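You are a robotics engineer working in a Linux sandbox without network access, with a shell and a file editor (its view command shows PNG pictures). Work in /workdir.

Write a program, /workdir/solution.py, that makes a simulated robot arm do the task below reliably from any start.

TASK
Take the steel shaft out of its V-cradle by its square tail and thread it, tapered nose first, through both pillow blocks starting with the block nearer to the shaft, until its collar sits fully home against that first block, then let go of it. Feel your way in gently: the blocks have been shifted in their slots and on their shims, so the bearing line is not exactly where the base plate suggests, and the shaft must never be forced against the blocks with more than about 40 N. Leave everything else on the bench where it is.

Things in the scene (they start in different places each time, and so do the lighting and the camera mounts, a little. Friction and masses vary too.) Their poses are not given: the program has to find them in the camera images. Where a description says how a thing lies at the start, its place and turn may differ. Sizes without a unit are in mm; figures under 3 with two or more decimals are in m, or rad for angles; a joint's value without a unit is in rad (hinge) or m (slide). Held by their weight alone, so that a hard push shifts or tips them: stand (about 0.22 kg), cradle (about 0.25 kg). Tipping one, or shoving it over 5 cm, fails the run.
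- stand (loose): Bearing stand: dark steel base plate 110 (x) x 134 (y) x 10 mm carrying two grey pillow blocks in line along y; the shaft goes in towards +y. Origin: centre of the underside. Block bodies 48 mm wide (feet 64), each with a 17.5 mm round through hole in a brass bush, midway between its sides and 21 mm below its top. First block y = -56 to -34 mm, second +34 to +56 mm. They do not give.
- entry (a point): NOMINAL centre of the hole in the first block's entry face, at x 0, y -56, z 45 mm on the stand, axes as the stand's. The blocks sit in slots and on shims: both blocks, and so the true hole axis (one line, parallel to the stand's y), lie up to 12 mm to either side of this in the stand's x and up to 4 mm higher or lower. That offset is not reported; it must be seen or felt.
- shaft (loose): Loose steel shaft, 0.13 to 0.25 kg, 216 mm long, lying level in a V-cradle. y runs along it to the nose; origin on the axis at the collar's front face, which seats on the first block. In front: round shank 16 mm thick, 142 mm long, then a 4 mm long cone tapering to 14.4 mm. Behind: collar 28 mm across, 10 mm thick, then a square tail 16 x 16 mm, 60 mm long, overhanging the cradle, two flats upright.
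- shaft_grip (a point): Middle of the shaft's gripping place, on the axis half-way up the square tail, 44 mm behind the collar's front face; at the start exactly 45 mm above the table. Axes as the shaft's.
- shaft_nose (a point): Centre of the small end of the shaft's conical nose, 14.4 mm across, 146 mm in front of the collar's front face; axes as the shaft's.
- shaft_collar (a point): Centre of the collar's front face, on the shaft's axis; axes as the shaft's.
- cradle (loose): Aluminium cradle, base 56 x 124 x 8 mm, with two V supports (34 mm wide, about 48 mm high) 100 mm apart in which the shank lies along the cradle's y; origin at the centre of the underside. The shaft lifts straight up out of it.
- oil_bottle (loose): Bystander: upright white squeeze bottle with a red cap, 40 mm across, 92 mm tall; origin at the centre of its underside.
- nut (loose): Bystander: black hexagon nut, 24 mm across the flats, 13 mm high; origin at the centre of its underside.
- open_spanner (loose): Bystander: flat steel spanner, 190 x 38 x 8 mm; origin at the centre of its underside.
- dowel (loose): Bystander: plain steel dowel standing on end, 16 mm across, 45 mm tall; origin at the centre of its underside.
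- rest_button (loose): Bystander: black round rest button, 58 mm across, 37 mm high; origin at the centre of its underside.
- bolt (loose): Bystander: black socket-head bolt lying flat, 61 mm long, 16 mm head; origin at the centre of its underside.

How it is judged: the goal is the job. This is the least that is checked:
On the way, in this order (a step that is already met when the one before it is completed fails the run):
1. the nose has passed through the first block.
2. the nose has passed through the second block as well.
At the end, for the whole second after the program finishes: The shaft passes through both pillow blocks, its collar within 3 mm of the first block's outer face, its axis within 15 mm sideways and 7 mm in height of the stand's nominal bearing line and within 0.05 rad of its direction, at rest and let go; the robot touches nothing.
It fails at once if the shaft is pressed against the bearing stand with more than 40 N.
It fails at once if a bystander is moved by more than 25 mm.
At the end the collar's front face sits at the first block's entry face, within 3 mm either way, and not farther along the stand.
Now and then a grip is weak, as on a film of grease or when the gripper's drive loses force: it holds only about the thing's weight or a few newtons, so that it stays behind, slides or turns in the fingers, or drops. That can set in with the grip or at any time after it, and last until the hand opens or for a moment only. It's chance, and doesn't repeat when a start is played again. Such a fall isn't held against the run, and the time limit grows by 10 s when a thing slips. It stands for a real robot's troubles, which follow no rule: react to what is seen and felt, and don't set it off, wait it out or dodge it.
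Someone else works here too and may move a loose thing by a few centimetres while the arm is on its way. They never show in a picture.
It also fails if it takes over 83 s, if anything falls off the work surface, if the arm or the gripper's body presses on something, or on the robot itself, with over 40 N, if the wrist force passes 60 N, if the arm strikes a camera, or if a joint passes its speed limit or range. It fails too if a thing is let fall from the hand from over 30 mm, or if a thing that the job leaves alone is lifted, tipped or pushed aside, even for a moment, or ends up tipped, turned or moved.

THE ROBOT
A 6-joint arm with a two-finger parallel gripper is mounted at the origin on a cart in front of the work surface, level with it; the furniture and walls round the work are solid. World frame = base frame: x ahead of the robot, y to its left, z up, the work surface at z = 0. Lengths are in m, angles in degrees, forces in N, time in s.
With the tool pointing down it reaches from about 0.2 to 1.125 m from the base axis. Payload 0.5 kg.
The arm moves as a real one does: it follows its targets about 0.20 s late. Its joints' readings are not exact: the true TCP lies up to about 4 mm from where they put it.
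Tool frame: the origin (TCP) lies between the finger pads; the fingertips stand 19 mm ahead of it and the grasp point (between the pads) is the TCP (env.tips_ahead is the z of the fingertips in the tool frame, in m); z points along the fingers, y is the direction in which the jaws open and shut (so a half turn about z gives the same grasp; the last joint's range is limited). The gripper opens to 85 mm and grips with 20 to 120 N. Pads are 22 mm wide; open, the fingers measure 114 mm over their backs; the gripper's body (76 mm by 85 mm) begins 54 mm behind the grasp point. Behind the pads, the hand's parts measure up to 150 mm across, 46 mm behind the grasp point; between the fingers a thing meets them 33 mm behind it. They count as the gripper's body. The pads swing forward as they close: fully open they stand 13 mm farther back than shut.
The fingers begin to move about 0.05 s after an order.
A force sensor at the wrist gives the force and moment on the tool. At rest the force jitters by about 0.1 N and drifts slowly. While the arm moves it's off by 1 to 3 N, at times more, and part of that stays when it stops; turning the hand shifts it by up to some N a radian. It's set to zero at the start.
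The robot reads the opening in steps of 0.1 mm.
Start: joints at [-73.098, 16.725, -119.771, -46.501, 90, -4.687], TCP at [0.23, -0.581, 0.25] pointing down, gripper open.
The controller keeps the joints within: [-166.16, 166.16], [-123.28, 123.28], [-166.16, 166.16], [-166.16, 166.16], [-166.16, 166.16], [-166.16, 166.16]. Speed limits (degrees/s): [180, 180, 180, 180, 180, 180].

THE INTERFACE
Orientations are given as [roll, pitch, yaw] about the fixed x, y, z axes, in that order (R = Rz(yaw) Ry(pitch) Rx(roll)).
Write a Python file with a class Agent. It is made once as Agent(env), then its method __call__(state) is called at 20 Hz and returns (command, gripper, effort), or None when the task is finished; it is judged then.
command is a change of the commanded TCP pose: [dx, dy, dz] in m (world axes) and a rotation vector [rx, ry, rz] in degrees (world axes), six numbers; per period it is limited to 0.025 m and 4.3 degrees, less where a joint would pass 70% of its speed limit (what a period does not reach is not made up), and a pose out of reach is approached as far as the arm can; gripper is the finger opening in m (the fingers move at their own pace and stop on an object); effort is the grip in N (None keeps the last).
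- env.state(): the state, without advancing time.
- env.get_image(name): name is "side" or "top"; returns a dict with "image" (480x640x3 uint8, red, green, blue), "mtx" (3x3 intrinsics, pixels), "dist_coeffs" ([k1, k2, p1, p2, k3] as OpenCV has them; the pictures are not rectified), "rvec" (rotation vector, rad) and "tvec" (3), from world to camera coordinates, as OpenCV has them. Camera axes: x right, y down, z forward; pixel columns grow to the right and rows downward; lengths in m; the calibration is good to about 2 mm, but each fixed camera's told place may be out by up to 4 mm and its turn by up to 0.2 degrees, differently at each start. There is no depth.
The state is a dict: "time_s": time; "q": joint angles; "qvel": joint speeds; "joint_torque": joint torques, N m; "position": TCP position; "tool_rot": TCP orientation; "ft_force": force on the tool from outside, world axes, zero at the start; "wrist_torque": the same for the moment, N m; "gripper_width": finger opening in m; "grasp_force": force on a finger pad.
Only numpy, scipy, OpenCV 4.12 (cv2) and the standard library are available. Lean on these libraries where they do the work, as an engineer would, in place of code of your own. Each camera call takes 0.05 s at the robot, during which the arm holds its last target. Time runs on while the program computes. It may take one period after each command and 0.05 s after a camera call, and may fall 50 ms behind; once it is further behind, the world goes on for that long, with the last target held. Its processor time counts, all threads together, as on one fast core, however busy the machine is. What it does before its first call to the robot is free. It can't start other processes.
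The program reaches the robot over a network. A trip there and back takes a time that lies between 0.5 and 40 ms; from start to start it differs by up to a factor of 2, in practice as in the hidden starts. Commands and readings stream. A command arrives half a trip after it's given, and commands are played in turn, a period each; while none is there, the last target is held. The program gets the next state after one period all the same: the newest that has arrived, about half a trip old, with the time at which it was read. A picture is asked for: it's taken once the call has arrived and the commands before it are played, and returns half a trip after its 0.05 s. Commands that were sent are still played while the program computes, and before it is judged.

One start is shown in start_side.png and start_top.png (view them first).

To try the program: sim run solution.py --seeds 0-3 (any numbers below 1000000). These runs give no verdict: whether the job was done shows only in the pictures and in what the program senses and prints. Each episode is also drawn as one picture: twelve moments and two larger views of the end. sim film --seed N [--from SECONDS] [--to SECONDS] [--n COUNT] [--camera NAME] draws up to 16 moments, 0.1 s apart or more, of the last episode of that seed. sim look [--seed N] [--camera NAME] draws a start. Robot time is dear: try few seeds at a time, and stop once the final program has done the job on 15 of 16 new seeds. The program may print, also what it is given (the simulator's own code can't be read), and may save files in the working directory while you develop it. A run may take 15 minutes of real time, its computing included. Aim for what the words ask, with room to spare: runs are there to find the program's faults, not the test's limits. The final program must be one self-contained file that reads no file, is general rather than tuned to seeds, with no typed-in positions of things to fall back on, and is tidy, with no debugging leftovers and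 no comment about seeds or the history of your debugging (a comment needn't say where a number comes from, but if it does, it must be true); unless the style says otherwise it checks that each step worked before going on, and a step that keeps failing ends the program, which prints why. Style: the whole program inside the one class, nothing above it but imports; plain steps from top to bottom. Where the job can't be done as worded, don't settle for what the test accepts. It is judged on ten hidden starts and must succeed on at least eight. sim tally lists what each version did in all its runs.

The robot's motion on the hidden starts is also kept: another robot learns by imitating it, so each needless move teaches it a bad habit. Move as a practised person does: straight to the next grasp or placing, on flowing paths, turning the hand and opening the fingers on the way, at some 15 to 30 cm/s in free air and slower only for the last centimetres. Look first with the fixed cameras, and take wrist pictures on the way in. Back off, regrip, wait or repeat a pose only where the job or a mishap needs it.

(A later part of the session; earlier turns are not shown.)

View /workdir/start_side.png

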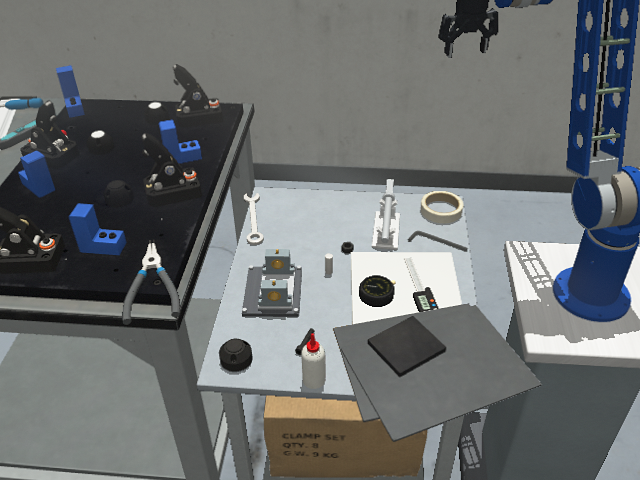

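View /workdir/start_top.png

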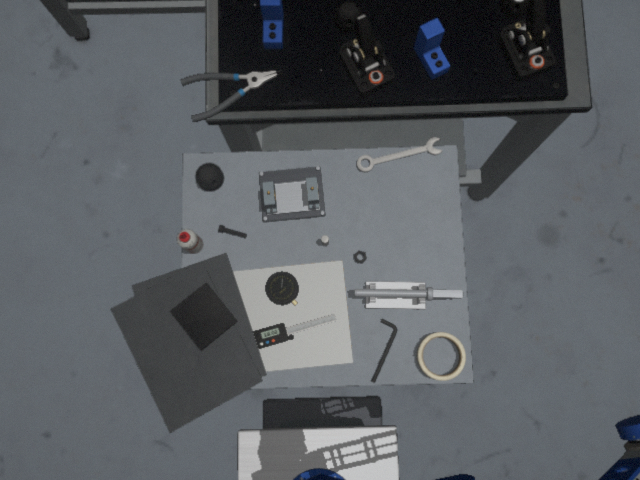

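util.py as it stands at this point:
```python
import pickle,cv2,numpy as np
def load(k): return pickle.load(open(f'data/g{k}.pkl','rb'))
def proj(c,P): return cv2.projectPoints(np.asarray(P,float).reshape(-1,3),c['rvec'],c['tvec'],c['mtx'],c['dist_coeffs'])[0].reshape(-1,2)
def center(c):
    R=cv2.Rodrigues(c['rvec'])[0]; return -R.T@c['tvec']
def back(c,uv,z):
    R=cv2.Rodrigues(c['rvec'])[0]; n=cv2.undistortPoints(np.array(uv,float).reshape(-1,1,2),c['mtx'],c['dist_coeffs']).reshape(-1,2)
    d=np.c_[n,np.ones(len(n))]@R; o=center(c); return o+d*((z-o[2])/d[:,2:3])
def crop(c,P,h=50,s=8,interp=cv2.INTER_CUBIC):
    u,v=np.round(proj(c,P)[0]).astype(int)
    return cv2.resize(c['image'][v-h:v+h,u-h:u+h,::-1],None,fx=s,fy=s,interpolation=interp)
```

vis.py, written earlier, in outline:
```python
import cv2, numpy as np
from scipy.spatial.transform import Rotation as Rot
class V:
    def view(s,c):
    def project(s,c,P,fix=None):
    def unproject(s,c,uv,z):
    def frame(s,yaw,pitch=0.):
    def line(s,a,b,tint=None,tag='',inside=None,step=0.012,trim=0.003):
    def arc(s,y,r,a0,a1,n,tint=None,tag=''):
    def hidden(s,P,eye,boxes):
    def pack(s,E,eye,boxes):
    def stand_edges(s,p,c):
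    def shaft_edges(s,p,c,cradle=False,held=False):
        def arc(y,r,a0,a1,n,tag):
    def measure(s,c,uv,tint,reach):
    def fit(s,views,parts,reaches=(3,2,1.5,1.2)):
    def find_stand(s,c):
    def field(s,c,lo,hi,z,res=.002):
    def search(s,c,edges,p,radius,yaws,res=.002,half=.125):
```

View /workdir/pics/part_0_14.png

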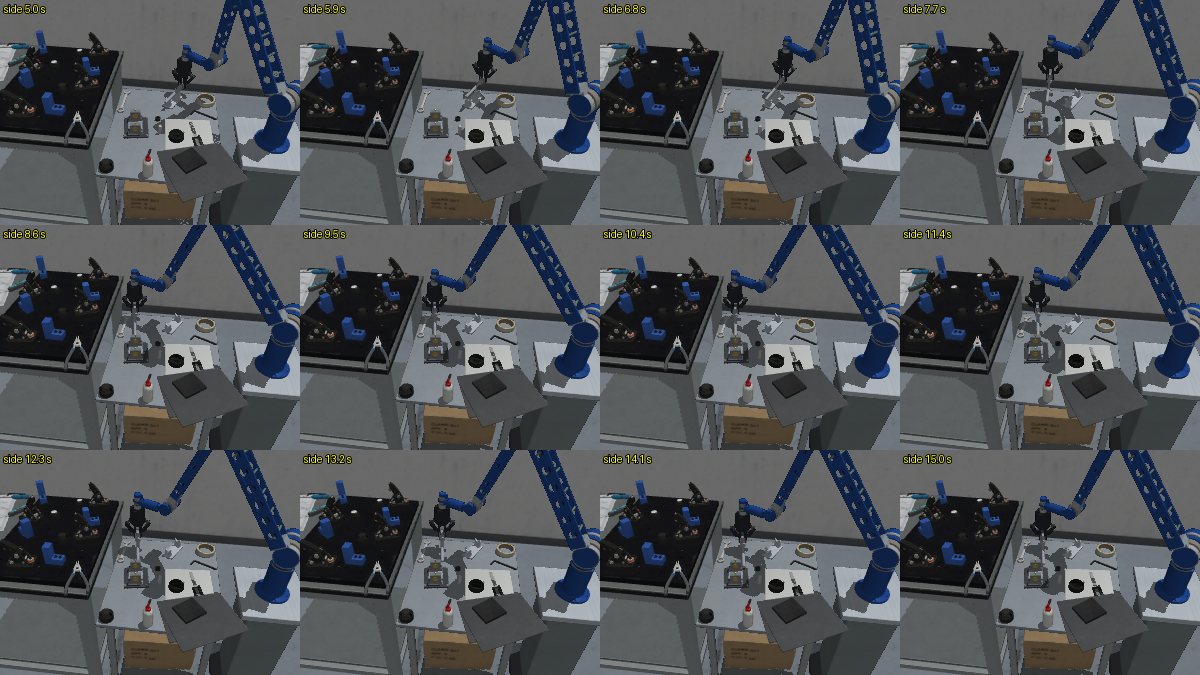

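```bash
cd /workdir; cat > truth.py <<'E'
from util import *
from vis import *
import glob
np.set_printoptions(suppress=True,linewidth=200,precision=2)
s=V()
P=lambda st:(st['position'],Rot.from_euler('xyz',st['tool_rot'],degrees=True))
cases=[]
for f in ['logs/e_1622651834.pkl']+sorted(glob.glob('logs/t_*')):
    log,pics,notes=pickle.load(open(f,'rb')); x=notes['x']; F=s.frame(x[3])
    g,R0=P(notes['grasp']); hand=R0.inv().apply(x[5:8]-g); hand[1]=0; ax=R0.inv().apply(s.frame(x[8])[:,1]); ax[1]=0
    N=lambda st,L=.146:(lambda p,R:(p+R.apply(hand+L*ax)-x[:3])@F)(*P(st))*1e3
    c=[]
    if 'e_' in f: c=[.45,1.35]
    elif '2646' in f or '3283' in f: c=None
    else:
        for ph,ax_,mi,nom in (('side',0,2,-32),('top',2,0,29)):
            L=[l[1] for l in log if l[0]==ph]; M=np.array([l['wrist_torque']@F for l in L]); M-=M[:8].mean(0); n=np.array([N(l,.14)[ax_] for l in L])
            k=(M[:,mi]>.03)&(M[:,mi]<.2); a=np.polyfit(M[k,mi],n[k],1); c.append(a[1]-nom); print(ph,k.sum(),a,end=' ')
    Fq=s.frame(x[8]); m0=notes['grasp']['wrist_torque']@Fq; m1=np.mean([l[1]['wrist_torque'] for l in log if l[0]=='hover'],0)@F
    print(f,'centre in robot estimate',c and np.array(c),m0,m1)
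    for tag,cc,st in pics:
        if tag in('pre','preb','pre2','pre3') and not(tag!='pre' and ('e_' in f or (c is None and tag=='pre3'))):
            p,R=P(st); cases.append(dict(f=f,tag=tag,c=cc,x=x,st=st,hand=hand,ax=ax,truth=None if c is None else N(st)-[c[0],0,c[1]],kin=N(st),start=pics[0][1]))
pickle.dump(cases,open('cases.pkl','wb'))
E
python3 truth.py
```

```text
logs/e_1622651834.pkl centre in robot estimate [0.45 1.35] [0.08 0.41 0.13] [-0.19 -0.07  0.  ]
side 4 [  3.42 -30.34] top 10 [-10.85  28.95] logs/t_261546636956.pkl centre in robot estimate [ 1.66 -0.05] [0.09 0.52 0.11] [-0.13  0.01 -0.01]
side 6 [  4.22 -30.97] top 9 [-13.41  30.63] logs/t_262576906453.pkl centre in robot estimate [1.03 1.63] [0.25 0.39 0.12] [-0.18 -0.   -0.01]
logs/t_264642460751.pkl centre in robot estimate None [-0.04 -0.11 -0.02] [-0.18 -0.    0.01]
side 6 [  4.2  -33.73] top 9 [-10.05  29.65] logs/t_265326869790.pkl centre in robot estimate [-1.73  0.65] [0.23 0.32 0.12] [-0.1  -0.   -0.01]
side 5 [  3.68 -30.55] top 7 [-9.66 28.71] logs/t_298469206775.pkl centre in robot estimate [ 1.45 -0.29] [0.35 0.15 0.03] [-0.13  0.   -0.01]
logs/t_328380667650.pkl centre in robot estimate None [0.06 0.33 0.08] [-0.16 -0.    0.  ]
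```

```bash
cd /workdir; cat > vis2.py <<'E'
import cv2
import numpy as np
class V:
    ANY, LIGHT, DARK, BRASS, HUE = range(5)
    NOSE=.146
    X, Y, Z = np.eye(3)
    W_HUE=2.; W_LUM=.1; W_NOSE=2.; W_COL=.5; HUE_GAIN=3000
    def view(self,c,fix=None):
        c=dict(c); c['rgb']=c['image'].astype(np.float32); c['R']=cv2.Rodrigues(c['rvec'])[0]; c['eye']=-c['R'].T@c['tvec']; c['fix']=np.zeros(6) if fix is None else fix.copy(); return c
    def project(self,c,P,fix=None):
        fix=c['fix'] if fix is None else fix
        q=(P-c['eye']-fix[:3])@(cv2.Rodrigues(fix[3:])[0]@c['R']).T
        x,y=q[...,0]/q[...,2],q[...,1]/q[...,2]; r2=x*x+y*y; k1,k2,p1,p2,k3=c['dist_coeffs']; K=c['mtx']
        g=1+r2*(k1+r2*(k2+r2*k3))+2*(p1*y+p2*x)
        return np.stack([(x*g+p2*r2)*K[0,0]+K[0,2],(y*g+p1*r2)*K[1,1]+K[1,2]],-1)
    def frame(self,yaw,pitch=0.):
        c,n,cp,sp=np.cos(yaw),np.sin(yaw),np.cos(pitch),np.sin(pitch)
        return np.array([[c,-n*cp,n*sp],[n,c*cp,-c*sp],[0,sp,cp]])
    def chain(self,points,inside,kind,weight=1.):
        n=len(points)-1
        return np.hstack([points[:-1],points[1:],np.tile([*inside,kind,weight],(n,1))])
    def line(self,a,b,pieces,inside,kind=ANY,weight=1.):
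        a,b=np.array(a),np.array(b)
        return self.chain(a+np.arange(pieces+1)[:,None]/pieces*(b-a),inside,kind,weight)
    def arc(self,y,radius,middle,half,pieces,kind=ANY,weight=1.):
        step=2*half/pieces; a=middle-half+step*np.arange(pieces+1); radius/=1-step**2/12
        return self.chain(np.column_stack([radius*np.cos(a),np.full(pieces+1,y),radius*np.sin(a)]),(0,y,0),kind,weight)
    def visible(self,edges,eye,boxes):
        ends=edges[:,:6].reshape(-1,2,3); keep=np.ones(len(edges),bool)
        for low,high in boxes:
            t0,t1=(low-ends)/(eye-ends),(high-ends)/(eye-ends)
            enter,leave=np.minimum(t0,t1).max(2),np.maximum(t0,t1).min(2)
            keep&=~((enter<leave)&(leave>.002)).any(1)
        return edges[keep]
    BLOCKS=np.array([[[-.024,-.056,-.035],[.024,-.034,.021]],[[-.024,.034,-.035],[.024,.056,.021]]])
    def stand_model(self,pose,view):
        eye=(view['eye']-pose[:3])@self.frame(pose[3]); E=[]
        for y0,y1 in self.BLOCKS[:,:,1]:
            top=(0,(y0+y1)/2,.021)
            for s,y in ((-1,y0),(1,y1)):
                E.append(self.line((s*.024,y0+.003,.021),(s*.024,y1-.003,.021),2,top))
                E+=[self.line((x*.006,y,.021),(x*.021,y,.021),2,top) for x in (-1,1)]
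                if s*eye[1]>.4*np.linalg.norm(eye):
                    E.append(self.arc(y,.0128,0,np.pi,12,self.BRASS))
                    E+=[self.line((x*.024,y,.018),(x*.024,y,-.009),3,(0,y,0),weight=.5) for x in (-1,1)]
        E+=[self.line((s*.033,-.027,-.029),(s*.033,.027,-.029),5,(0,0,-.029),self.LIGHT,.5) for s in (-1,1)]
        blocks=self.visible(np.vstack(E),eye,self.BLOCKS)
        base=np.array([pose[4],0,-pose[2]]); eye=eye-base; E=[]
        for s in (-1,1):
            z=0 if s*eye[0]>.055 else .01
            E.append(self.line((s*.055,-.052,z),(s*.055,.052,z),9,(0,0,z),self.DARK))
            z=0 if s*eye[1]>.067 else .01
            E.append(self.line((-.04,s*.067,z),(.04,s*.067,z),7,(0,0,z),self.DARK))
        plate=self.visible(np.vstack(E),eye,self.BLOCKS-base+[[-.01,-.004,0],[.01,.004,0]])
        edges=np.vstack([blocks,plate]); pts=edges[:,:9].reshape(-1,3,3); on_plate=(np.arange(len(edges))>=len(blocks))[:,None,None]
        return (lambda p:(pts+on_plate*np.array([p[4],0,-p[2]]))@self.frame(p[3]).T+p[:3]),edges[:,9].astype(int),edges[:,10]
    def shaft_model(self,pose,view,where):
        eye=(view['eye']-pose[:3])@self.frame(pose[3],pose[4]); E=[]
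        toward=np.arctan2(eye[2],eye[0]); across=np.array([np.sin(toward),0,-np.cos(toward)])
        for s in (-1,1):
            a,b=s*.008*across+.006*self.Y,s*.008*across+.140*self.Y
            E.append(self.line(a,b,10,.07*self.Y,weight=self.W_LUM if where=='hand' else .6))
            E.append(self.line(a,b,5,.07*self.Y,self.HUE,self.W_HUE if where=='hand' else 1))
            E.append(self.line(s*.014*across-.009*self.Y,s*.014*across-.001*self.Y,1,-.005*self.Y,weight=self.W_COL))
        E+=[self.arc(y,.014,toward,1.2,4,weight=self.W_COL if where=='hand' else 1) for y in (0,-.01)]
        if eye[1]-self.NOSE>.4*np.linalg.norm(eye): E.append(self.arc(self.NOSE,.0072,toward,np.pi,10,weight=self.W_NOSE))
        else: E.append(self.arc(self.NOSE,.0072,toward,.9,2,weight=2*self.W_NOSE))
        if where!='hand':
            E+=[self.line((s*.008,-.014,.008),(s*.008,-.067,.008),5,(0,-.04,.008)) for s in (-1,1)]
            E.append(self.line((-.006,-.07,.008),(.006,-.07,.008),1,(0,0,.008),weight=2))
        if where=='cradle':
            mid=(0,.0605,-.037)
            for s in (-1,1):
                E.append(self.line((s*.028,.002,-.037),(s*.028,.119,-.037),10,mid,self.LIGHT))
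                E+=[self.line((s*.014,y,-.037),(s*.026,y,-.037),1,mid,self.LIGHT) for y in (-.0015,.1225)]
        edges=np.vstack(E); pts=edges[:,:9].reshape(-1,3,3)
        return (lambda p:pts@self.frame(p[3],p[4]).T+p[:3]),edges[:,9].astype(int),edges[:,10]
    def measure(self,view,uv,kind,reach):
        a,b,inside=uv[:,0],uv[:,1],uv[:,2]; length=np.linalg.norm(b-a,axis=1); n=(b-a)[:,::-1]*[1,-1]/length[:,None]
        n*=np.where(((inside-a)*n).sum(1)<0,-1,1)[:,None]
        off=np.arange(-reach-1.25,reach+1.26,.25); along=np.linspace(.05,.95,10)
        g=a[:,None,None]+along[:,None,None]*(b-a)[:,None,None]+off[:,None]*n[:,None,None]
        pr=cv2.remap(view['rgb'],g.reshape(len(a),-1,2).astype(np.float32),None,cv2.INTER_CUBIC,borderMode=cv2.BORDER_REPLICATE).reshape(len(a),10,-1,3).mean(1)
        d=pr[:,6:-2]-pr[:,2:-6]; hue=pr/(pr.sum(2,keepdims=True)+1); off=off[4:-4]; i=np.arange(len(a))
        r=np.stack([np.linalg.norm(d,axis=2)/3**.5,d.mean(2),-d.mean(2),.4*(d[...,0]-d[...,2]),self.HUE_GAIN*np.linalg.norm(hue[:,8:]-hue[:,:-8],axis=2)])[kind,i].clip(0)
        peak=(r[:,1:-1]>=r[:,:-2])&(r[:,1:-1]>r[:,2:])
        sc=peak*np.sqrt(r[:,1:-1])*np.exp(-(off[1:-1]/reach)**2)
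        j=sc.argmax(1)+1; l,m,h=r[i,j-1],r[i,j],r[i,j+1]
        o=off[j]+(.125*(l-h)/np.minimum(l-2*m+h,-1e-6)).clip(-.25,.25)
        return n,o,(sc.max(1)>0)*m**2/(m**2+10**2)*np.minimum(length/5,1)
    def fit(self,views,parts,reaches=(3,2,1.5,1.25),cams=True):
        k=5*len(parts); x=np.concatenate([p[1] for p in parts]+[c['fix'] for c in views]); x0=x.copy()
        info=np.zeros((len(x),len(x)))
        for i,p in enumerate(parts):
            info[5*i:5*i+5,5*i:5*i+5]=np.diag(p[2]**-2.) if p[2].ndim==1 else p[2]
            if len(p)>3: x0[5*i:5*i+5]=p[3]
        info[k:,k:]=np.diag(np.tile([.0025]*3+[.002]*3,len(views))**-2.)*(1 if cams else 1e6)
        if cams: x0[k:]=0
        for reach in reaches:
            Js,rs,ws,ks=[],[],[],[]
            for v,c in enumerate(views):
                cam=slice(k+6*v,k+6*v+6)
                for i,part in enumerate(parts):
                    own=slice(5*i,5*i+5); place,kind,weight=part[0](x[own],c)
                    W=place(x[own]); n,o,w=self.measure(c,self.project(c,W,x[cam]),kind,reach)
                    f=lambda dp,dc:(self.project(c,place(x[own]+dp)[:,:2].mean(1),x[cam]+dc)*n).sum(1)
                    J=np.zeros((len(n),len(x))); f0=f(0,0)
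                    J[:,np.r_[own,cam]]=np.transpose([(f(e[:5],e[5:])-f0)/1e-5 for e in np.eye(11)*1e-5])
                    Js.append(J);rs.append(o);ws.append(w*weight);ks+=[(v,i,q) for q in kind]
            J,r,w=np.vstack(Js),np.concatenate(rs),np.concatenate(ws); dx=np.zeros(len(x))
            for sc in (reach,reach/2,reach/2.5,reach/2.5):
                u=w/(1+((r-J@dx)/sc)**2)**2/.35**2
                H=J.T@(u[:,None]*J)+info; dx=np.linalg.solve(H,J.T@(u*r)+info@(x0-x))
            x=x+dx
        return x,r-J@dx,w,np.array(ks),np.linalg.inv(H)
    def search(self,views,model,poses,radius,res=.002):
        poses=np.array(poses); z=poses[0,2]; centre=poses[:,:2].mean(0); n=np.rint(np.array(radius)/res).astype(int)*np.ones(2,int)
        low=centre-.26-n*res; size=2*n+round(.52/res); total=[0]*len(poses)
        grid=np.dstack([*np.meshgrid(*(low[i]+res*np.arange(0,size[i]+8,8) for i in (0,1)))]); grid=np.dstack([grid,np.full(grid.shape[:2],z)])
        for c in views:
            uv=self.project(c,grid).astype(np.float32)
            uv=cv2.warpAffine(uv,np.array([[8.,0,0],[0,8,0]]),tuple(size))
            g=cv2.remap(c['rgb'][...,1].copy(),uv,None,cv2.INTER_LINEAR,borderMode=cv2.BORDER_REPLICATE)
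            gx,gy=cv2.Sobel(g,-1,1,0,scale=.25),cv2.Sobel(g,-1,0,1,scale=.25); m=gx*gx+gy*gy+10**2
            F=cv2.merge([(gy*gy-gx*gx)/m,-2*gx*gy/m]); eye=c['eye']+c['fix'][:3]
            for i,q in enumerate(poses):
                place,kind,weight=model(q,c); k=kind!=self.HUE; W=place(q)[k,:2]; weight=np.maximum(weight[k],.5)
                W=(eye+(W-eye)*(z-eye[2])/(W[...,2:]-eye[2]))[...,:2]
                t=W[:,1]-W[:,0]; a=2*np.arctan2(t[:,1],t[:,0])
                pts=np.rint((W[:,:1]+np.linspace(.1,.9,5)[:,None]*t[:,None]-low)/res).astype(int)
                a0,a1=pts.min((0,1)),pts.max((0,1))+1; pts-=a0
                T=np.zeros((*(a1-a0)[::-1],2),np.float32); np.add.at(T,(pts[...,1],pts[...,0]),(np.c_[np.cos(a),np.sin(a)]*weight[:,None])[:,None]/weight.sum()/5)
                total[i]=total[i]+cv2.matchTemplate(F[a0[1]-n[1]:a1[1]+n[1],a0[0]-n[0]:a1[0]+n[0]],T,cv2.TM_CCORR)/len(views)
        out=[]
        for q,m in zip(poses,total):
            _,sc,_,at=cv2.minMaxLoc(m); out.append((sc,q+np.r_[(at-n)*res,0,0,0]))
        return sorted(out,key=lambda o:-o[0])
def draw(s,c,parts,P,h=50,z=8):
    u,v=np.round(s.project(c,np.array(P))).astype(int)
    im=cv2.resize(np.pad(c['image'],((h,h),(h,h),(0,0)))[v:v+2*h,u:u+2*h,::-1],None,fx=z,fy=z,interpolation=cv2.INTER_CUBIC)
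    for e,p in parts:
        uv=(s.project(c,e(p,c)[0](p))-[u-h,v-h]+.5)*z-.5
        for a,b,_ in uv: cv2.line(im,tuple(np.rint(a*16).astype(int)),tuple(np.rint(b*16).astype(int)),(0,0,255),1,cv2.LINE_AA,4)
    return im
E
cat > t8.py <<'E'
from util import *
from vis2 import *
import time
from scipy.spatial.transform import Rotation as Rot
np.set_printoptions(suppress=True,linewidth=200,precision=2)
s=V(); cases=pickle.load(open('cases.pkl','rb')); H=lambda p,c:s.shaft_model(p,c,'hand'); sg=np.array([.02,.02,.003,.1,.01])
nose=lambda q:q[:3]+.146*s.frame(q[3],q[4])[:,1]; ims=[]
for c in cases:
    x=c['x']; views=[s.view(c['c'][0],x[10:16]),s.view(c['c'][1],x[16:])]; st=c['st']; R=Rot.from_euler('xyz',st['tool_rot'],degrees=True)
    z=s.fit(views,[(s.stand_model,x[:5],sg)])[0]; views[0]['fix'],views[1]['fix']=z[5:11],z[11:]; p=z[:5]; F=s.frame(p[3])
    a=R.apply(c['ax']); q=np.r_[st['position']+R.apply(c['hand'])+p[:3]-x[:3],np.arctan2(-a[0],a[1]),np.arcsin(a[2])-.0035]
    piv=q[:3]-.04*a; poses=[np.r_[piv+.04*s.frame(q[3],q[4]-d)[:,1],q[3],q[4]-d] for d in np.arange(0,.4,.01)]
    t=time.process_time(); o=s.search(views,H,poses,.012); t=time.process_time()-t; q1=o[0][1]
    line=f"{c['f'][5:11]} {c['tag']:5} t{t:.2f} sc{o[0][0]:.2f} pitch {np.degrees(q1[4]-q[4]):.1f} "
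    if c['truth'] is not None:
        line+=f"srch{(nose(q1)-p[:3])@F*1e3-c['truth']} kin{(c['kin']-c['truth'])[2]-.65:.2f}"
    for hue,lum,nos,col in ((2,0,2,0),(2,.1,2,.5),(0,0,2,0),(0,1,2,.5)):
        s.W_HUE,s.W_LUM,s.W_NOSE,s.W_COL=hue,lum,nos,col
        z=s.fit(views,[(H,q1,np.array([.01,.01,.01,.003,.005]))],(2,1.5,1.25),cams=False)[0]
        line+=' | '+str((nose(z[:5])-p[:3])@F*1e3-(c['kin'] if c['truth'] is None else c['truth']))
        if lum==.1: q2=z[:5]
    s.W_HUE,s.W_LUM,s.W_NOSE,s.W_COL=2,.1,2,.5
    print(line)
    if c['tag']=='pre': ims.append(np.vstack([draw(s,v,[(H,q2)],nose(q2),16,8) for v in views]+[draw(s,v,[],nose(q2),16,8) for v in views]))
cv2.imwrite('z.png',np.hstack(ims))
E
OMP_NUM_THREADS=1 python3 t8.py
```

View /workdir/z.png

```text
e_1622 pre   t0.08 sc0.48 pitch 0.0 srch[0.06 1.96 0.7 ] kin0.70 | [0.03 0.1  0.07] | [ 0.08  0.04 -0.09] | [-0.23  0.14  0.1 ] | [-1.28  0.25 -0.2 ]
t_2615 pre   t0.08 sc0.44 pitch -8.0 srch[ -0.07   9.99 -26.66] kin-0.70 | [  4.44   8.49 -28.62] | [  3.37   8.55 -28.53] | [  0.32   8.48 -28.33] | [ -1.46   8.36 -28.55]
t_2615 preb  t0.08 sc0.45 pitch 0.0 srch[ 1.63 -0.   -0.71] kin-0.70 | [ 0.7   0.46 -0.46] | [ 0.74  0.43 -0.36] | [-0.19  0.4  -0.85] | [ 1.7   0.41 -0.22]
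t_2615 pre2  t0.08 sc0.42 pitch 0.0 srch[ 1.62 -0.   -0.71] kin-0.70 | [ 0.09  0.45 -0.02] | [ 0.16  0.5  -0.15] | [-0.22  0.36 -0.56] | [1.41 0.44 1.12]
t_2615 pre3  t0.08 sc0.46 pitch 0.0 srch[ 1.61 -0.   -0.71] kin-0.70 | [-0.38  0.83  0.  ] | [-0.3   0.79 -0.01] | [-0.97  0.8  -0.3 ] | [0.99 0.75 0.28]
t_2625 pre   t0.08 sc0.49 pitch 0.0 srch[0.75 1.96 0.98] kin0.98 | [ 2.14 -0.51 -0.46] | [ 2.08 -0.15 -0.41] | [0.7  0.21 0.36] | [0.91 0.27 0.3 ]
t_2625 preb  t0.08 sc0.50 pitch 0.0 srch[0.8  1.96 0.98] kin0.98 | [ 1.97 -0.24 -0.12] | [ 1.94 -0.08 -0.25] | [0.88 0.05 0.24] | [0.91 0.17 0.28]
t_2625 pre2  t0.08 sc0.45 pitch -1.1 srch[ 1.17 -0.05 -2.74] kin0.98 | [ 2.81  0.47 -3.15] | [ 2.7   0.44 -3.  ] | [ 0.53  0.21 -0.36] | [ 0.91  0.3  -0.6 ]
t_2625 pre3  t0.08 sc0.50 pitch 0.0 srch[0.74 1.96 0.98] kin0.98 | [ 1.22  0.23 -0.09] | [ 1.19  0.39 -0.26] | [-0.06  0.51  0.52] | [-0.04  0.52  0.39]
t_2646 pre   t0.08 sc0.43 pitch -1.7  | [-1.73  9.52 -7.89] | [-1.71  9.89 -7.76] | [-4.25 10.06 -6.45] | [-3.84  9.99 -7.46]
t_2646 preb  t0.09 sc0.45 pitch -1.7  | [-1.76  9.18 -8.3 ] | [-1.76  9.84 -8.61] | [-5.03 10.2  -5.3 ] | [-3.83 10.06 -7.4 ]
t_2646 pre2  t0.08 sc0.43 pitch -20.6  | [  0.88  -4.6  -65.83] | [  0.95  -4.5  -65.78] | [  4.    -4.47 -66.88] | [  2.97  -4.79 -67.29]
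t_2653 pre   t0.08 sc0.52 pitch -9.2 srch[  2.39  -0.94 -29.62] kin0.00 | [  2.65  -1.65 -26.63] | [  2.69  -1.63 -26.2 ] | [  0.57  -1.81 -27.35] | [  4.24  -1.76 -27.74]
t_2653 preb  t0.08 sc0.51 pitch -9.2 srch[  2.47  -0.94 -29.62] kin0.00 | [  2.75  -1.63 -26.28] | [  2.77  -1.62 -26.17] | [  0.71  -1.84 -27.3 ] | [  4.03  -1.77 -27.45]
t_2653 pre2  t0.08 sc0.53 pitch -5.7 srch[  2.39   0.55 -18.56] kin0.00 | [  1.98  -0.01 -13.15] | [  2.22   0.08 -14.88] | [  0.51  -0.95 -16.92] | [  3.64  -0.86 -22.82]
t_2653 pre3  t0.08 sc0.59 pitch 0.0 srch[-1.62  1.99  0.  ] kin0.00 | [0.61 0.71 0.44] | [0.6  0.71 0.36] | [0.12 0.75 0.47] | [-0.77  0.84  0.42]
t_2984 pre   t0.09 sc0.39 pitch -11.5 srch[ -6.22   9.74 -37.88] kin-0.94 | [ -6.42  10.77 -37.78] | [ -6.43  10.72 -37.83] | [ -5.06  10.8  -37.37] | [ -5.88  10.54 -38.01]
t_2984 preb  t0.09 sc0.39 pitch -11.5 srch[ -6.23   9.74 -37.88] kin-0.94 | [ -5.73  10.84 -37.42] | [ -5.78  10.77 -37.46] | [ -5.2   10.79 -37.41] | [ -5.98  10.56 -38.  ]
t_2984 pre2  t0.09 sc0.41 pitch -9.2 srch[ -8.56   9.5  -30.57] kin-0.94 | [-10.18   9.94 -30.2 ] | [ -9.68   9.93 -31.98] | [ -6.69   9.84 -30.04] | [ -8.25   9.75 -31.53]
t_2984 pre3  t0.09 sc0.39 pitch -11.5 srch[ -8.2   10.1  -37.88] kin-0.94 | [ -7.5   10.36 -37.7 ] | [ -6.77  10.33 -38.94] | [ -3.89  10.45 -36.75] | [ -6.84  10.32 -39.17]
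t_3283 pre   t0.09 sc0.45 pitch -6.3  | [  2.93   3.79 -26.86] | [  2.68   3.86 -25.24] | [  4.61   4.21 -22.45] | [  1.51   4.06 -23.92]
t_3283 preb  t0.09 sc0.46 pitch -6.3  | [  2.85   3.79 -26.76] | [  2.62   3.8  -25.28] | [  4.59   3.97 -25.16] | [  1.82   4.22 -22.87]
t_3283 pre2  t0.09 sc0.40 pitch -4.6  | [  2.55   3.95 -20.95] | [  2.48   4.06 -20.23] | [  4.13   4.28 -20.05] | [  2.32   4.26 -19.74]
```

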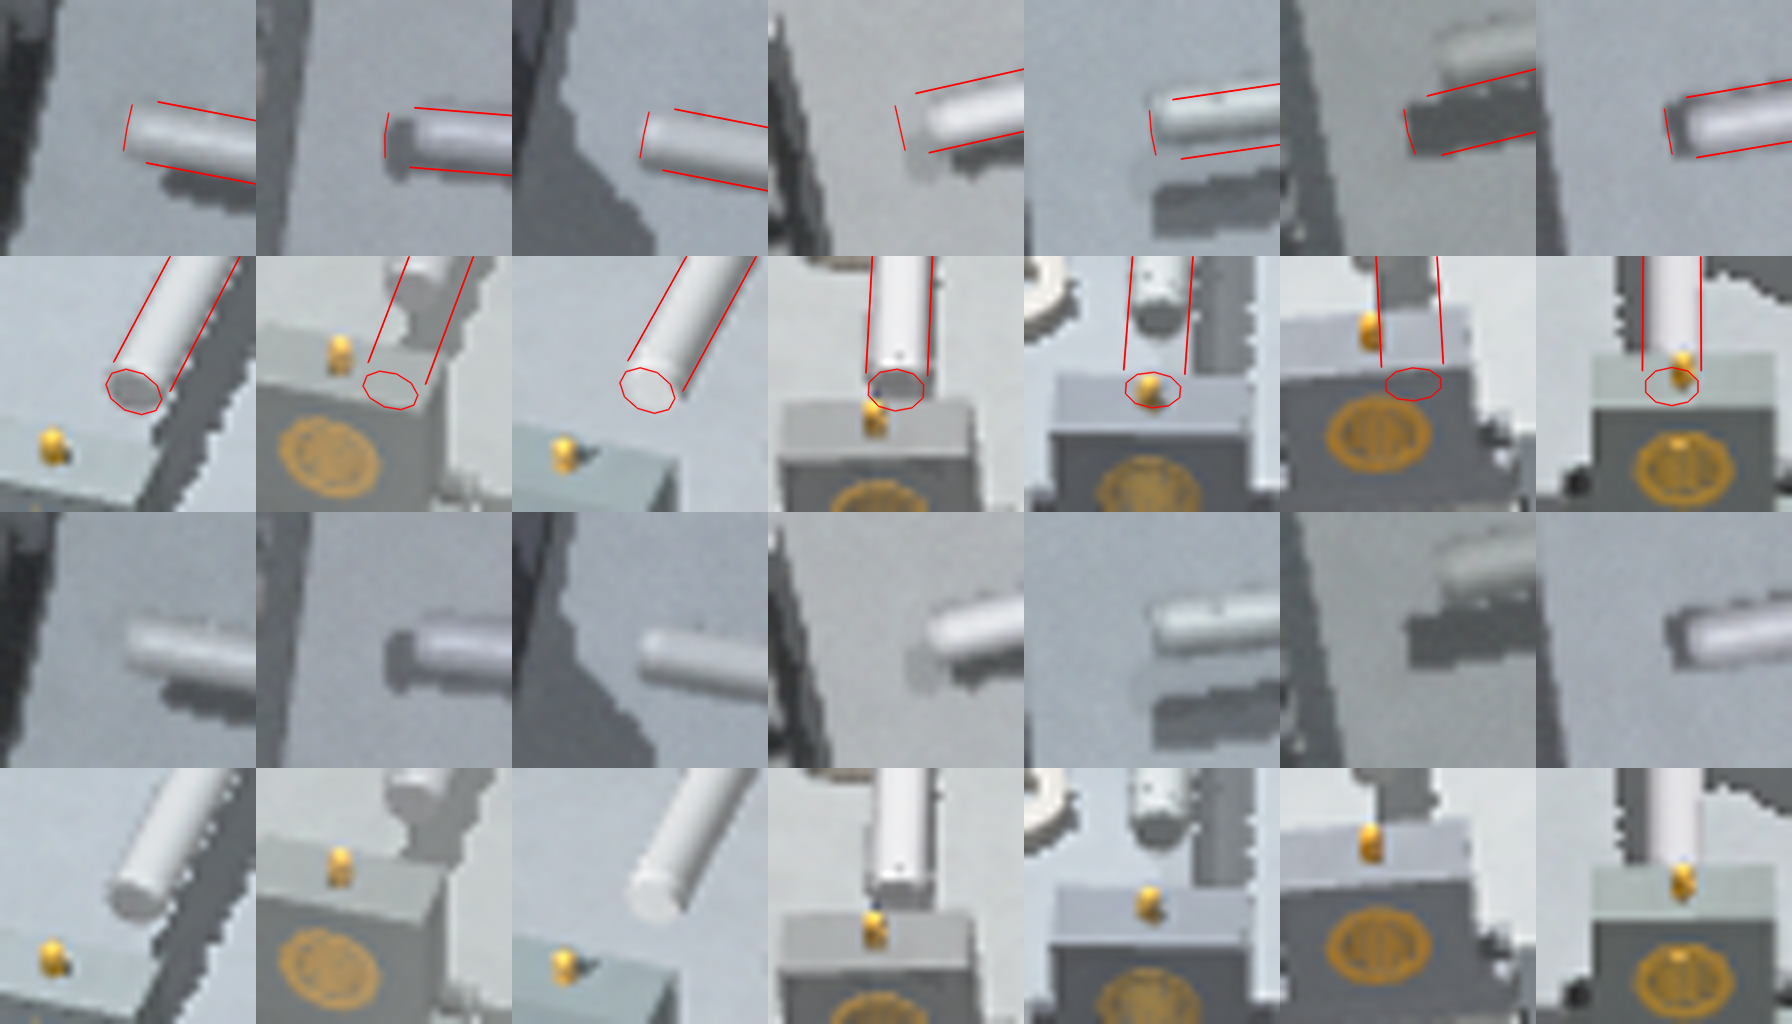

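```bash
cd /workdir; python3 - <<'E'
s=open('vis2.py').read()
s=s.replace("ANY, LIGHT, DARK, BRASS, HUE = range(5)","ANY, LIGHT, DARK, BRASS, HUE = range(5)\n    GR=.0055; W_END=8; W_BEY=-2")
s=s.replace("else: E.append(self.arc(self.NOSE,.0072,toward,.9,2,weight=2*self.W_NOSE))","else: E.append(self.line(self.NOSE*self.Y+.004*self.Z+.005*across,self.NOSE*self.Y+.004*self.Z-.005*across,1,(0,0,0),self.LIGHT,4*self.W_NOSE))")
s=s.replace("self.line(self.NOSE*self.Y+.004*self.Z+.005*across,self.NOSE*self.Y+.004*self.Z-.005*across","self.line(self.NOSE*self.Y+.0066*up+.005*across,self.NOSE*self.Y+.0066*up-.005*across")
s=s.replace("across=np.array([np.sin(toward),0,-np.cos(toward)])","across=np.array([np.sin(toward),0,-np.cos(toward)]); up=np.cross(self.Y,across)*-1")
s=s.replace("def shaft_model(self,pose,view,where):","def shaft_model(self,pose,view,where,rough=False):")
s=s.replace("""        for s in (-1,1):
            a,b=s*.008*across+.006""","""        if rough:
            for s in (-1,1):
                a=s*self.GR*across+.0058*up
                E.append(self.line(a+.01*self.Y,a+.094*self.Y,7,.07*self.Y+.0058*up,self.LIGHT))
                E.append(self.line(a+.094*self.Y,a+.142*self.Y,4,.07*self.Y+.0058*up,self.LIGHT,2))
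                E.append(self.line(a+.156*self.Y,a+.18*self.Y,2,.07*self.Y+.0058*up,self.LIGHT,self.W_BEY))
            E.append(self.arc(self.NOSE,.0072,toward,.7,2,self.LIGHT,self.W_END/2)); E[-1][:,6:9]=0
        for s in (() if rough else (-1,1)):
            a,b=s*.008*across+.006""")
s=s.replace("""        if eye[1]-self.NOSE>.4*np.linalg.norm(eye): E.append(self.arc(self.NOSE,.0072,toward,np.pi,10,weight=self.W_NOSE))
        else:""","""        if eye[1]-self.NOSE>.4*np.linalg.norm(eye): E.append(self.arc(self.NOSE,.0072,toward,np.pi,10,weight=.5 if rough else self.W_NOSE))
        elif not rough:""")
s=s.replace("F=cv2.merge([(gy*gy-gx*gx)/m,-2*gx*gy/m])","F=cv2.merge([(gx*gx-gy*gy)/m,2*gx*gy/m,gx/np.sqrt(m),gy/np.sqrt(m)])")
s=s.replace("k=kind!=self.HUE; W=place(q)[k,:2]; weight=np.maximum(weight[k],.5)","W=place(q)")
s=s.replace("t=W[:,1]-W[:,0]; a=2*np.arctan2(t[:,1],t[:,0])","t=W[:,1]-W[:,0]; nn=t[:,::-1]*[1,-1]; nn*=np.sign(((W[:,2]-W[:,0])*nn).sum(1))[:,None]; a=np.arctan2(nn[:,1],nn[:,0]); e=kind==self.ANY; l=(kind==self.LIGHT)*1.-(kind==self.DARK)")
s=s.replace("(*(a1-a0)[::-1],2)","(*(a1-a0)[::-1],4)").replace("np.c_[np.cos(a),np.sin(a)]*weight[:,None])[:,None]/weight.sum()/5","np.c_[e*np.cos(2*a),e*np.sin(2*a),l*np.cos(a),l*np.sin(a)]*weight[:,None])[:,None]/weight.clip(0).sum()/5")
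open('vis2.py','w').write(s)
t=open('t8.py').read()
t=t.replace("o=s.search(views,H,poses,.012)","o=s.search(views,lambda p,c:s.shaft_model(p,c,'hand',True),poses,.012)").replace("sc{o[0][0]:.2f}","sc{o[0][0]:.2f}/{max(a for a,b in o if abs(b[4]-q1[4])>.035):.2f}").replace("((2,0,2,0),(2,.1,2,.5),(0,0,2,0),(0,1,2,.5))","((.3,0,2,0),(.3,.1,2,.5),(0,0,2,0),(0,0,2,1))")
open('t8.py','w').write(t)
E
python3 -c "
import numpy as np
t=1.2;a=np.array([np.sin(t),0,-np.cos(t)]);print(np.cross([0,1,0],a)*-1,np.cos(t),np.sin(t))"
OMP_NUM_THREADS=1 python3 t8.py
```

View /workdir/z.png

```text
[ 0.36235775 -0.          0.93203909] 0.3623577544766736 0.9320390859672263
e_1622 pre   t0.16 sc0.82/0.75 pitch 0.0 srch[ 0.45 -0.    0.7 ] kin0.70 | [0.09 0.02 0.04] | [ 0.09 -0.02 -0.14] | [-0.16  0.   -0.04] | [-0.62  0.07 -0.29]
t_2615 pre   t0.16 sc0.79/0.71 pitch 0.0 srch[-0.38 -0.28 -0.71] kin-0.70 | [ 0.19  0.41 -0.71] | [ 0.53  0.39 -0.64] | [-0.22  0.39 -0.81] | [-0.12  0.35 -0.8 ]
t_2615 preb  t0.16 sc0.78/0.71 pitch 0.0 srch[-0.35 -0.28 -0.71] kin-0.70 | [ 0.36  0.44 -0.73] | [ 0.68  0.44 -0.64] | [-0.21  0.43 -0.82] | [-0.07  0.4  -0.82]
t_2615 pre2  t0.15 sc0.77/0.70 pitch 0.0 srch[-0.36 -0.28 -0.71] kin-0.70 | [ 0.08  0.16 -0.53] | [ 0.27  0.35 -0.42] | [-0.21  0.29 -0.62] | [-0.37  0.23 -0.91]
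t_2615 pre3  t0.16 sc0.78/0.72 pitch 0.0 srch[-0.37 -0.28 -0.71] kin-0.70 | [-0.58  0.81 -0.13] | [-0.3   0.84 -0.03] | [-1.    0.79 -0.32] | [-1.1   0.77 -0.33]
t_2625 pre   t0.15 sc0.72/0.71 pitch 0.0 srch[3.09 0.38 0.98] kin0.98 | [ 1.83 -0.54  0.1 ] | [ 1.73 -0.43 -0.14] | [ 1.03 -0.57 -0.32] | [ 1.39 -0.37 -0.37]
t_2625 preb  t0.16 sc0.72/0.71 pitch 0.0 srch[3.14 0.38 0.98] kin0.98 | [ 1.75 -0.53  0.21] | [ 1.69 -0.5  -0.1 ] | [ 1.17 -0.63 -0.37] | [ 1.49 -0.42 -0.3 ]
t_2625 pre2  t0.16 sc0.75/0.73 pitch -4.6 srch[  7.06   0.5  -13.88] kin0.98 | [  5.11   0.72 -14.56] | [  5.14   0.71 -15.07] | [  6.89   0.92 -15.61] | [  7.26   0.87 -14.41]
t_2625 pre3  t0.15 sc0.75/0.74 pitch -3.4 srch[  5.04   0.38 -10.17] kin0.98 | [  3.92   0.53 -11.79] | [  3.83   0.47 -11.97] | [  4.92   0.71 -11.81] | [  6.29   0.76 -10.91]
t_2646 pre   t0.16 sc0.83/0.78 pitch -4.6  | [ -1.26   1.02 -14.62] | [ -1.05   0.96 -14.45] | [ -1.53   1.   -14.66] | [ -1.43   0.9  -14.55]
t_2646 preb  t0.16 sc0.84/0.79 pitch -4.6  | [ -1.3    0.98 -14.63] | [ -1.18   0.94 -14.46] | [ -1.69   0.94 -14.77] | [ -2.92   0.74 -14.51]
t_2646 pre2  t0.16 sc0.81/0.79 pitch -4.6  | [ -1.39   0.71 -13.92] | [ -1.49   0.66 -14.02] | [ -4.03   1.03 -13.65] | [ -3.66   0.7  -14.19]
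t_2653 pre   t0.16 sc0.85/0.79 pitch -0.6 srch[ 1.95 -2.45 -1.86] kin0.00 | [ 1.32 -3.42 -3.21] | [ 1.19 -3.67 -3.63] | [ 0.63 -3.45 -3.35] | [ 0.38 -3.38 -3.59]
t_2653 preb  t0.16 sc0.85/0.79 pitch -0.6 srch[ 2.02 -2.45 -1.86] kin0.00 | [ 1.47 -3.4  -3.11] | [ 1.32 -3.41 -3.2 ] | [ 0.81 -3.32 -3.12] | [ 0.25 -3.35 -3.17]
t_2653 pre2  t0.16 sc0.88/0.83 pitch -0.6 srch[ 1.94 -2.45 -1.86] kin0.00 | [ 0.86 -1.9  -2.  ] | [ 0.63 -1.89 -2.05] | [ 0.24 -1.97 -2.19] | [ 0.06 -1.91 -2.33]
t_2653 pre3  t0.15 sc0.87/0.80 pitch -0.6 srch[ 1.9  -2.45 -1.86] kin0.00 | [ 0.76 -2.48 -2.29] | [ 0.59 -2.45 -2.25] | [ 0.34 -2.47 -2.34] | [ 0.1  -2.39 -2.32]
t_2984 pre   t0.16 sc0.67/0.59 pitch -0.6 srch[ 1.15 -1.99 -2.8 ] kin-0.94 | [ 0.44 -2.42 -3.47] | [ 0.59 -2.42 -3.4 ] | [-0.23 -2.44 -3.89] | [ 0.06 -2.46 -3.7 ]
t_2984 preb  t0.17 sc0.67/0.59 pitch -0.6 srch[ 1.15 -1.99 -2.8 ] kin-0.94 | [ 0.2  -2.71 -3.77] | [ 0.32 -2.67 -3.71] | [-0.22 -2.55 -3.87] | [ 0.02 -2.59 -3.78]
t_2984 pre2  t0.16 sc0.71/0.62 pitch -1.1 srch[ 0.78 -3.99 -4.66] kin-0.94 | [ 0.31 -3.81 -4.83] | [ 0.41 -3.81 -4.83] | [ 0.27 -3.93 -5.02] | [ 0.28 -3.88 -4.86]
t_2984 pre3  t0.16 sc0.67/0.59 pitch -1.1 srch[ 1.14 -2.02 -4.66] kin-0.94 | [ 0.36 -2.77 -4.3 ] | [ 0.39 -2.75 -4.27] | [ 0.05 -2.79 -4.4 ] | [ 0.14 -2.78 -4.34]
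t_3283 pre   t0.16 sc0.67/0.62 pitch -8.6  | [  3.03  -1.92 -26.76] | [  3.17  -1.98 -27.47] | [  4.21  -1.93 -27.25] | [  4.58  -2.29 -30.75]
t_3283 preb  t0.16 sc0.68/0.62 pitch -8.0  | [  2.59  -1.67 -24.57] | [  2.54  -1.66 -24.45] | [  3.66  -1.79 -26.2 ] | [  2.58  -1.64 -24.17]
t_3283 pre2  t0.15 sc0.68/0.66 pitch -6.3  | [  2.95  -1.48 -24.82] | [  2.58  -1.3  -22.36] | [ -1.14  -0.97 -17.94] | [ -1.52  -1.06 -19.74]
```

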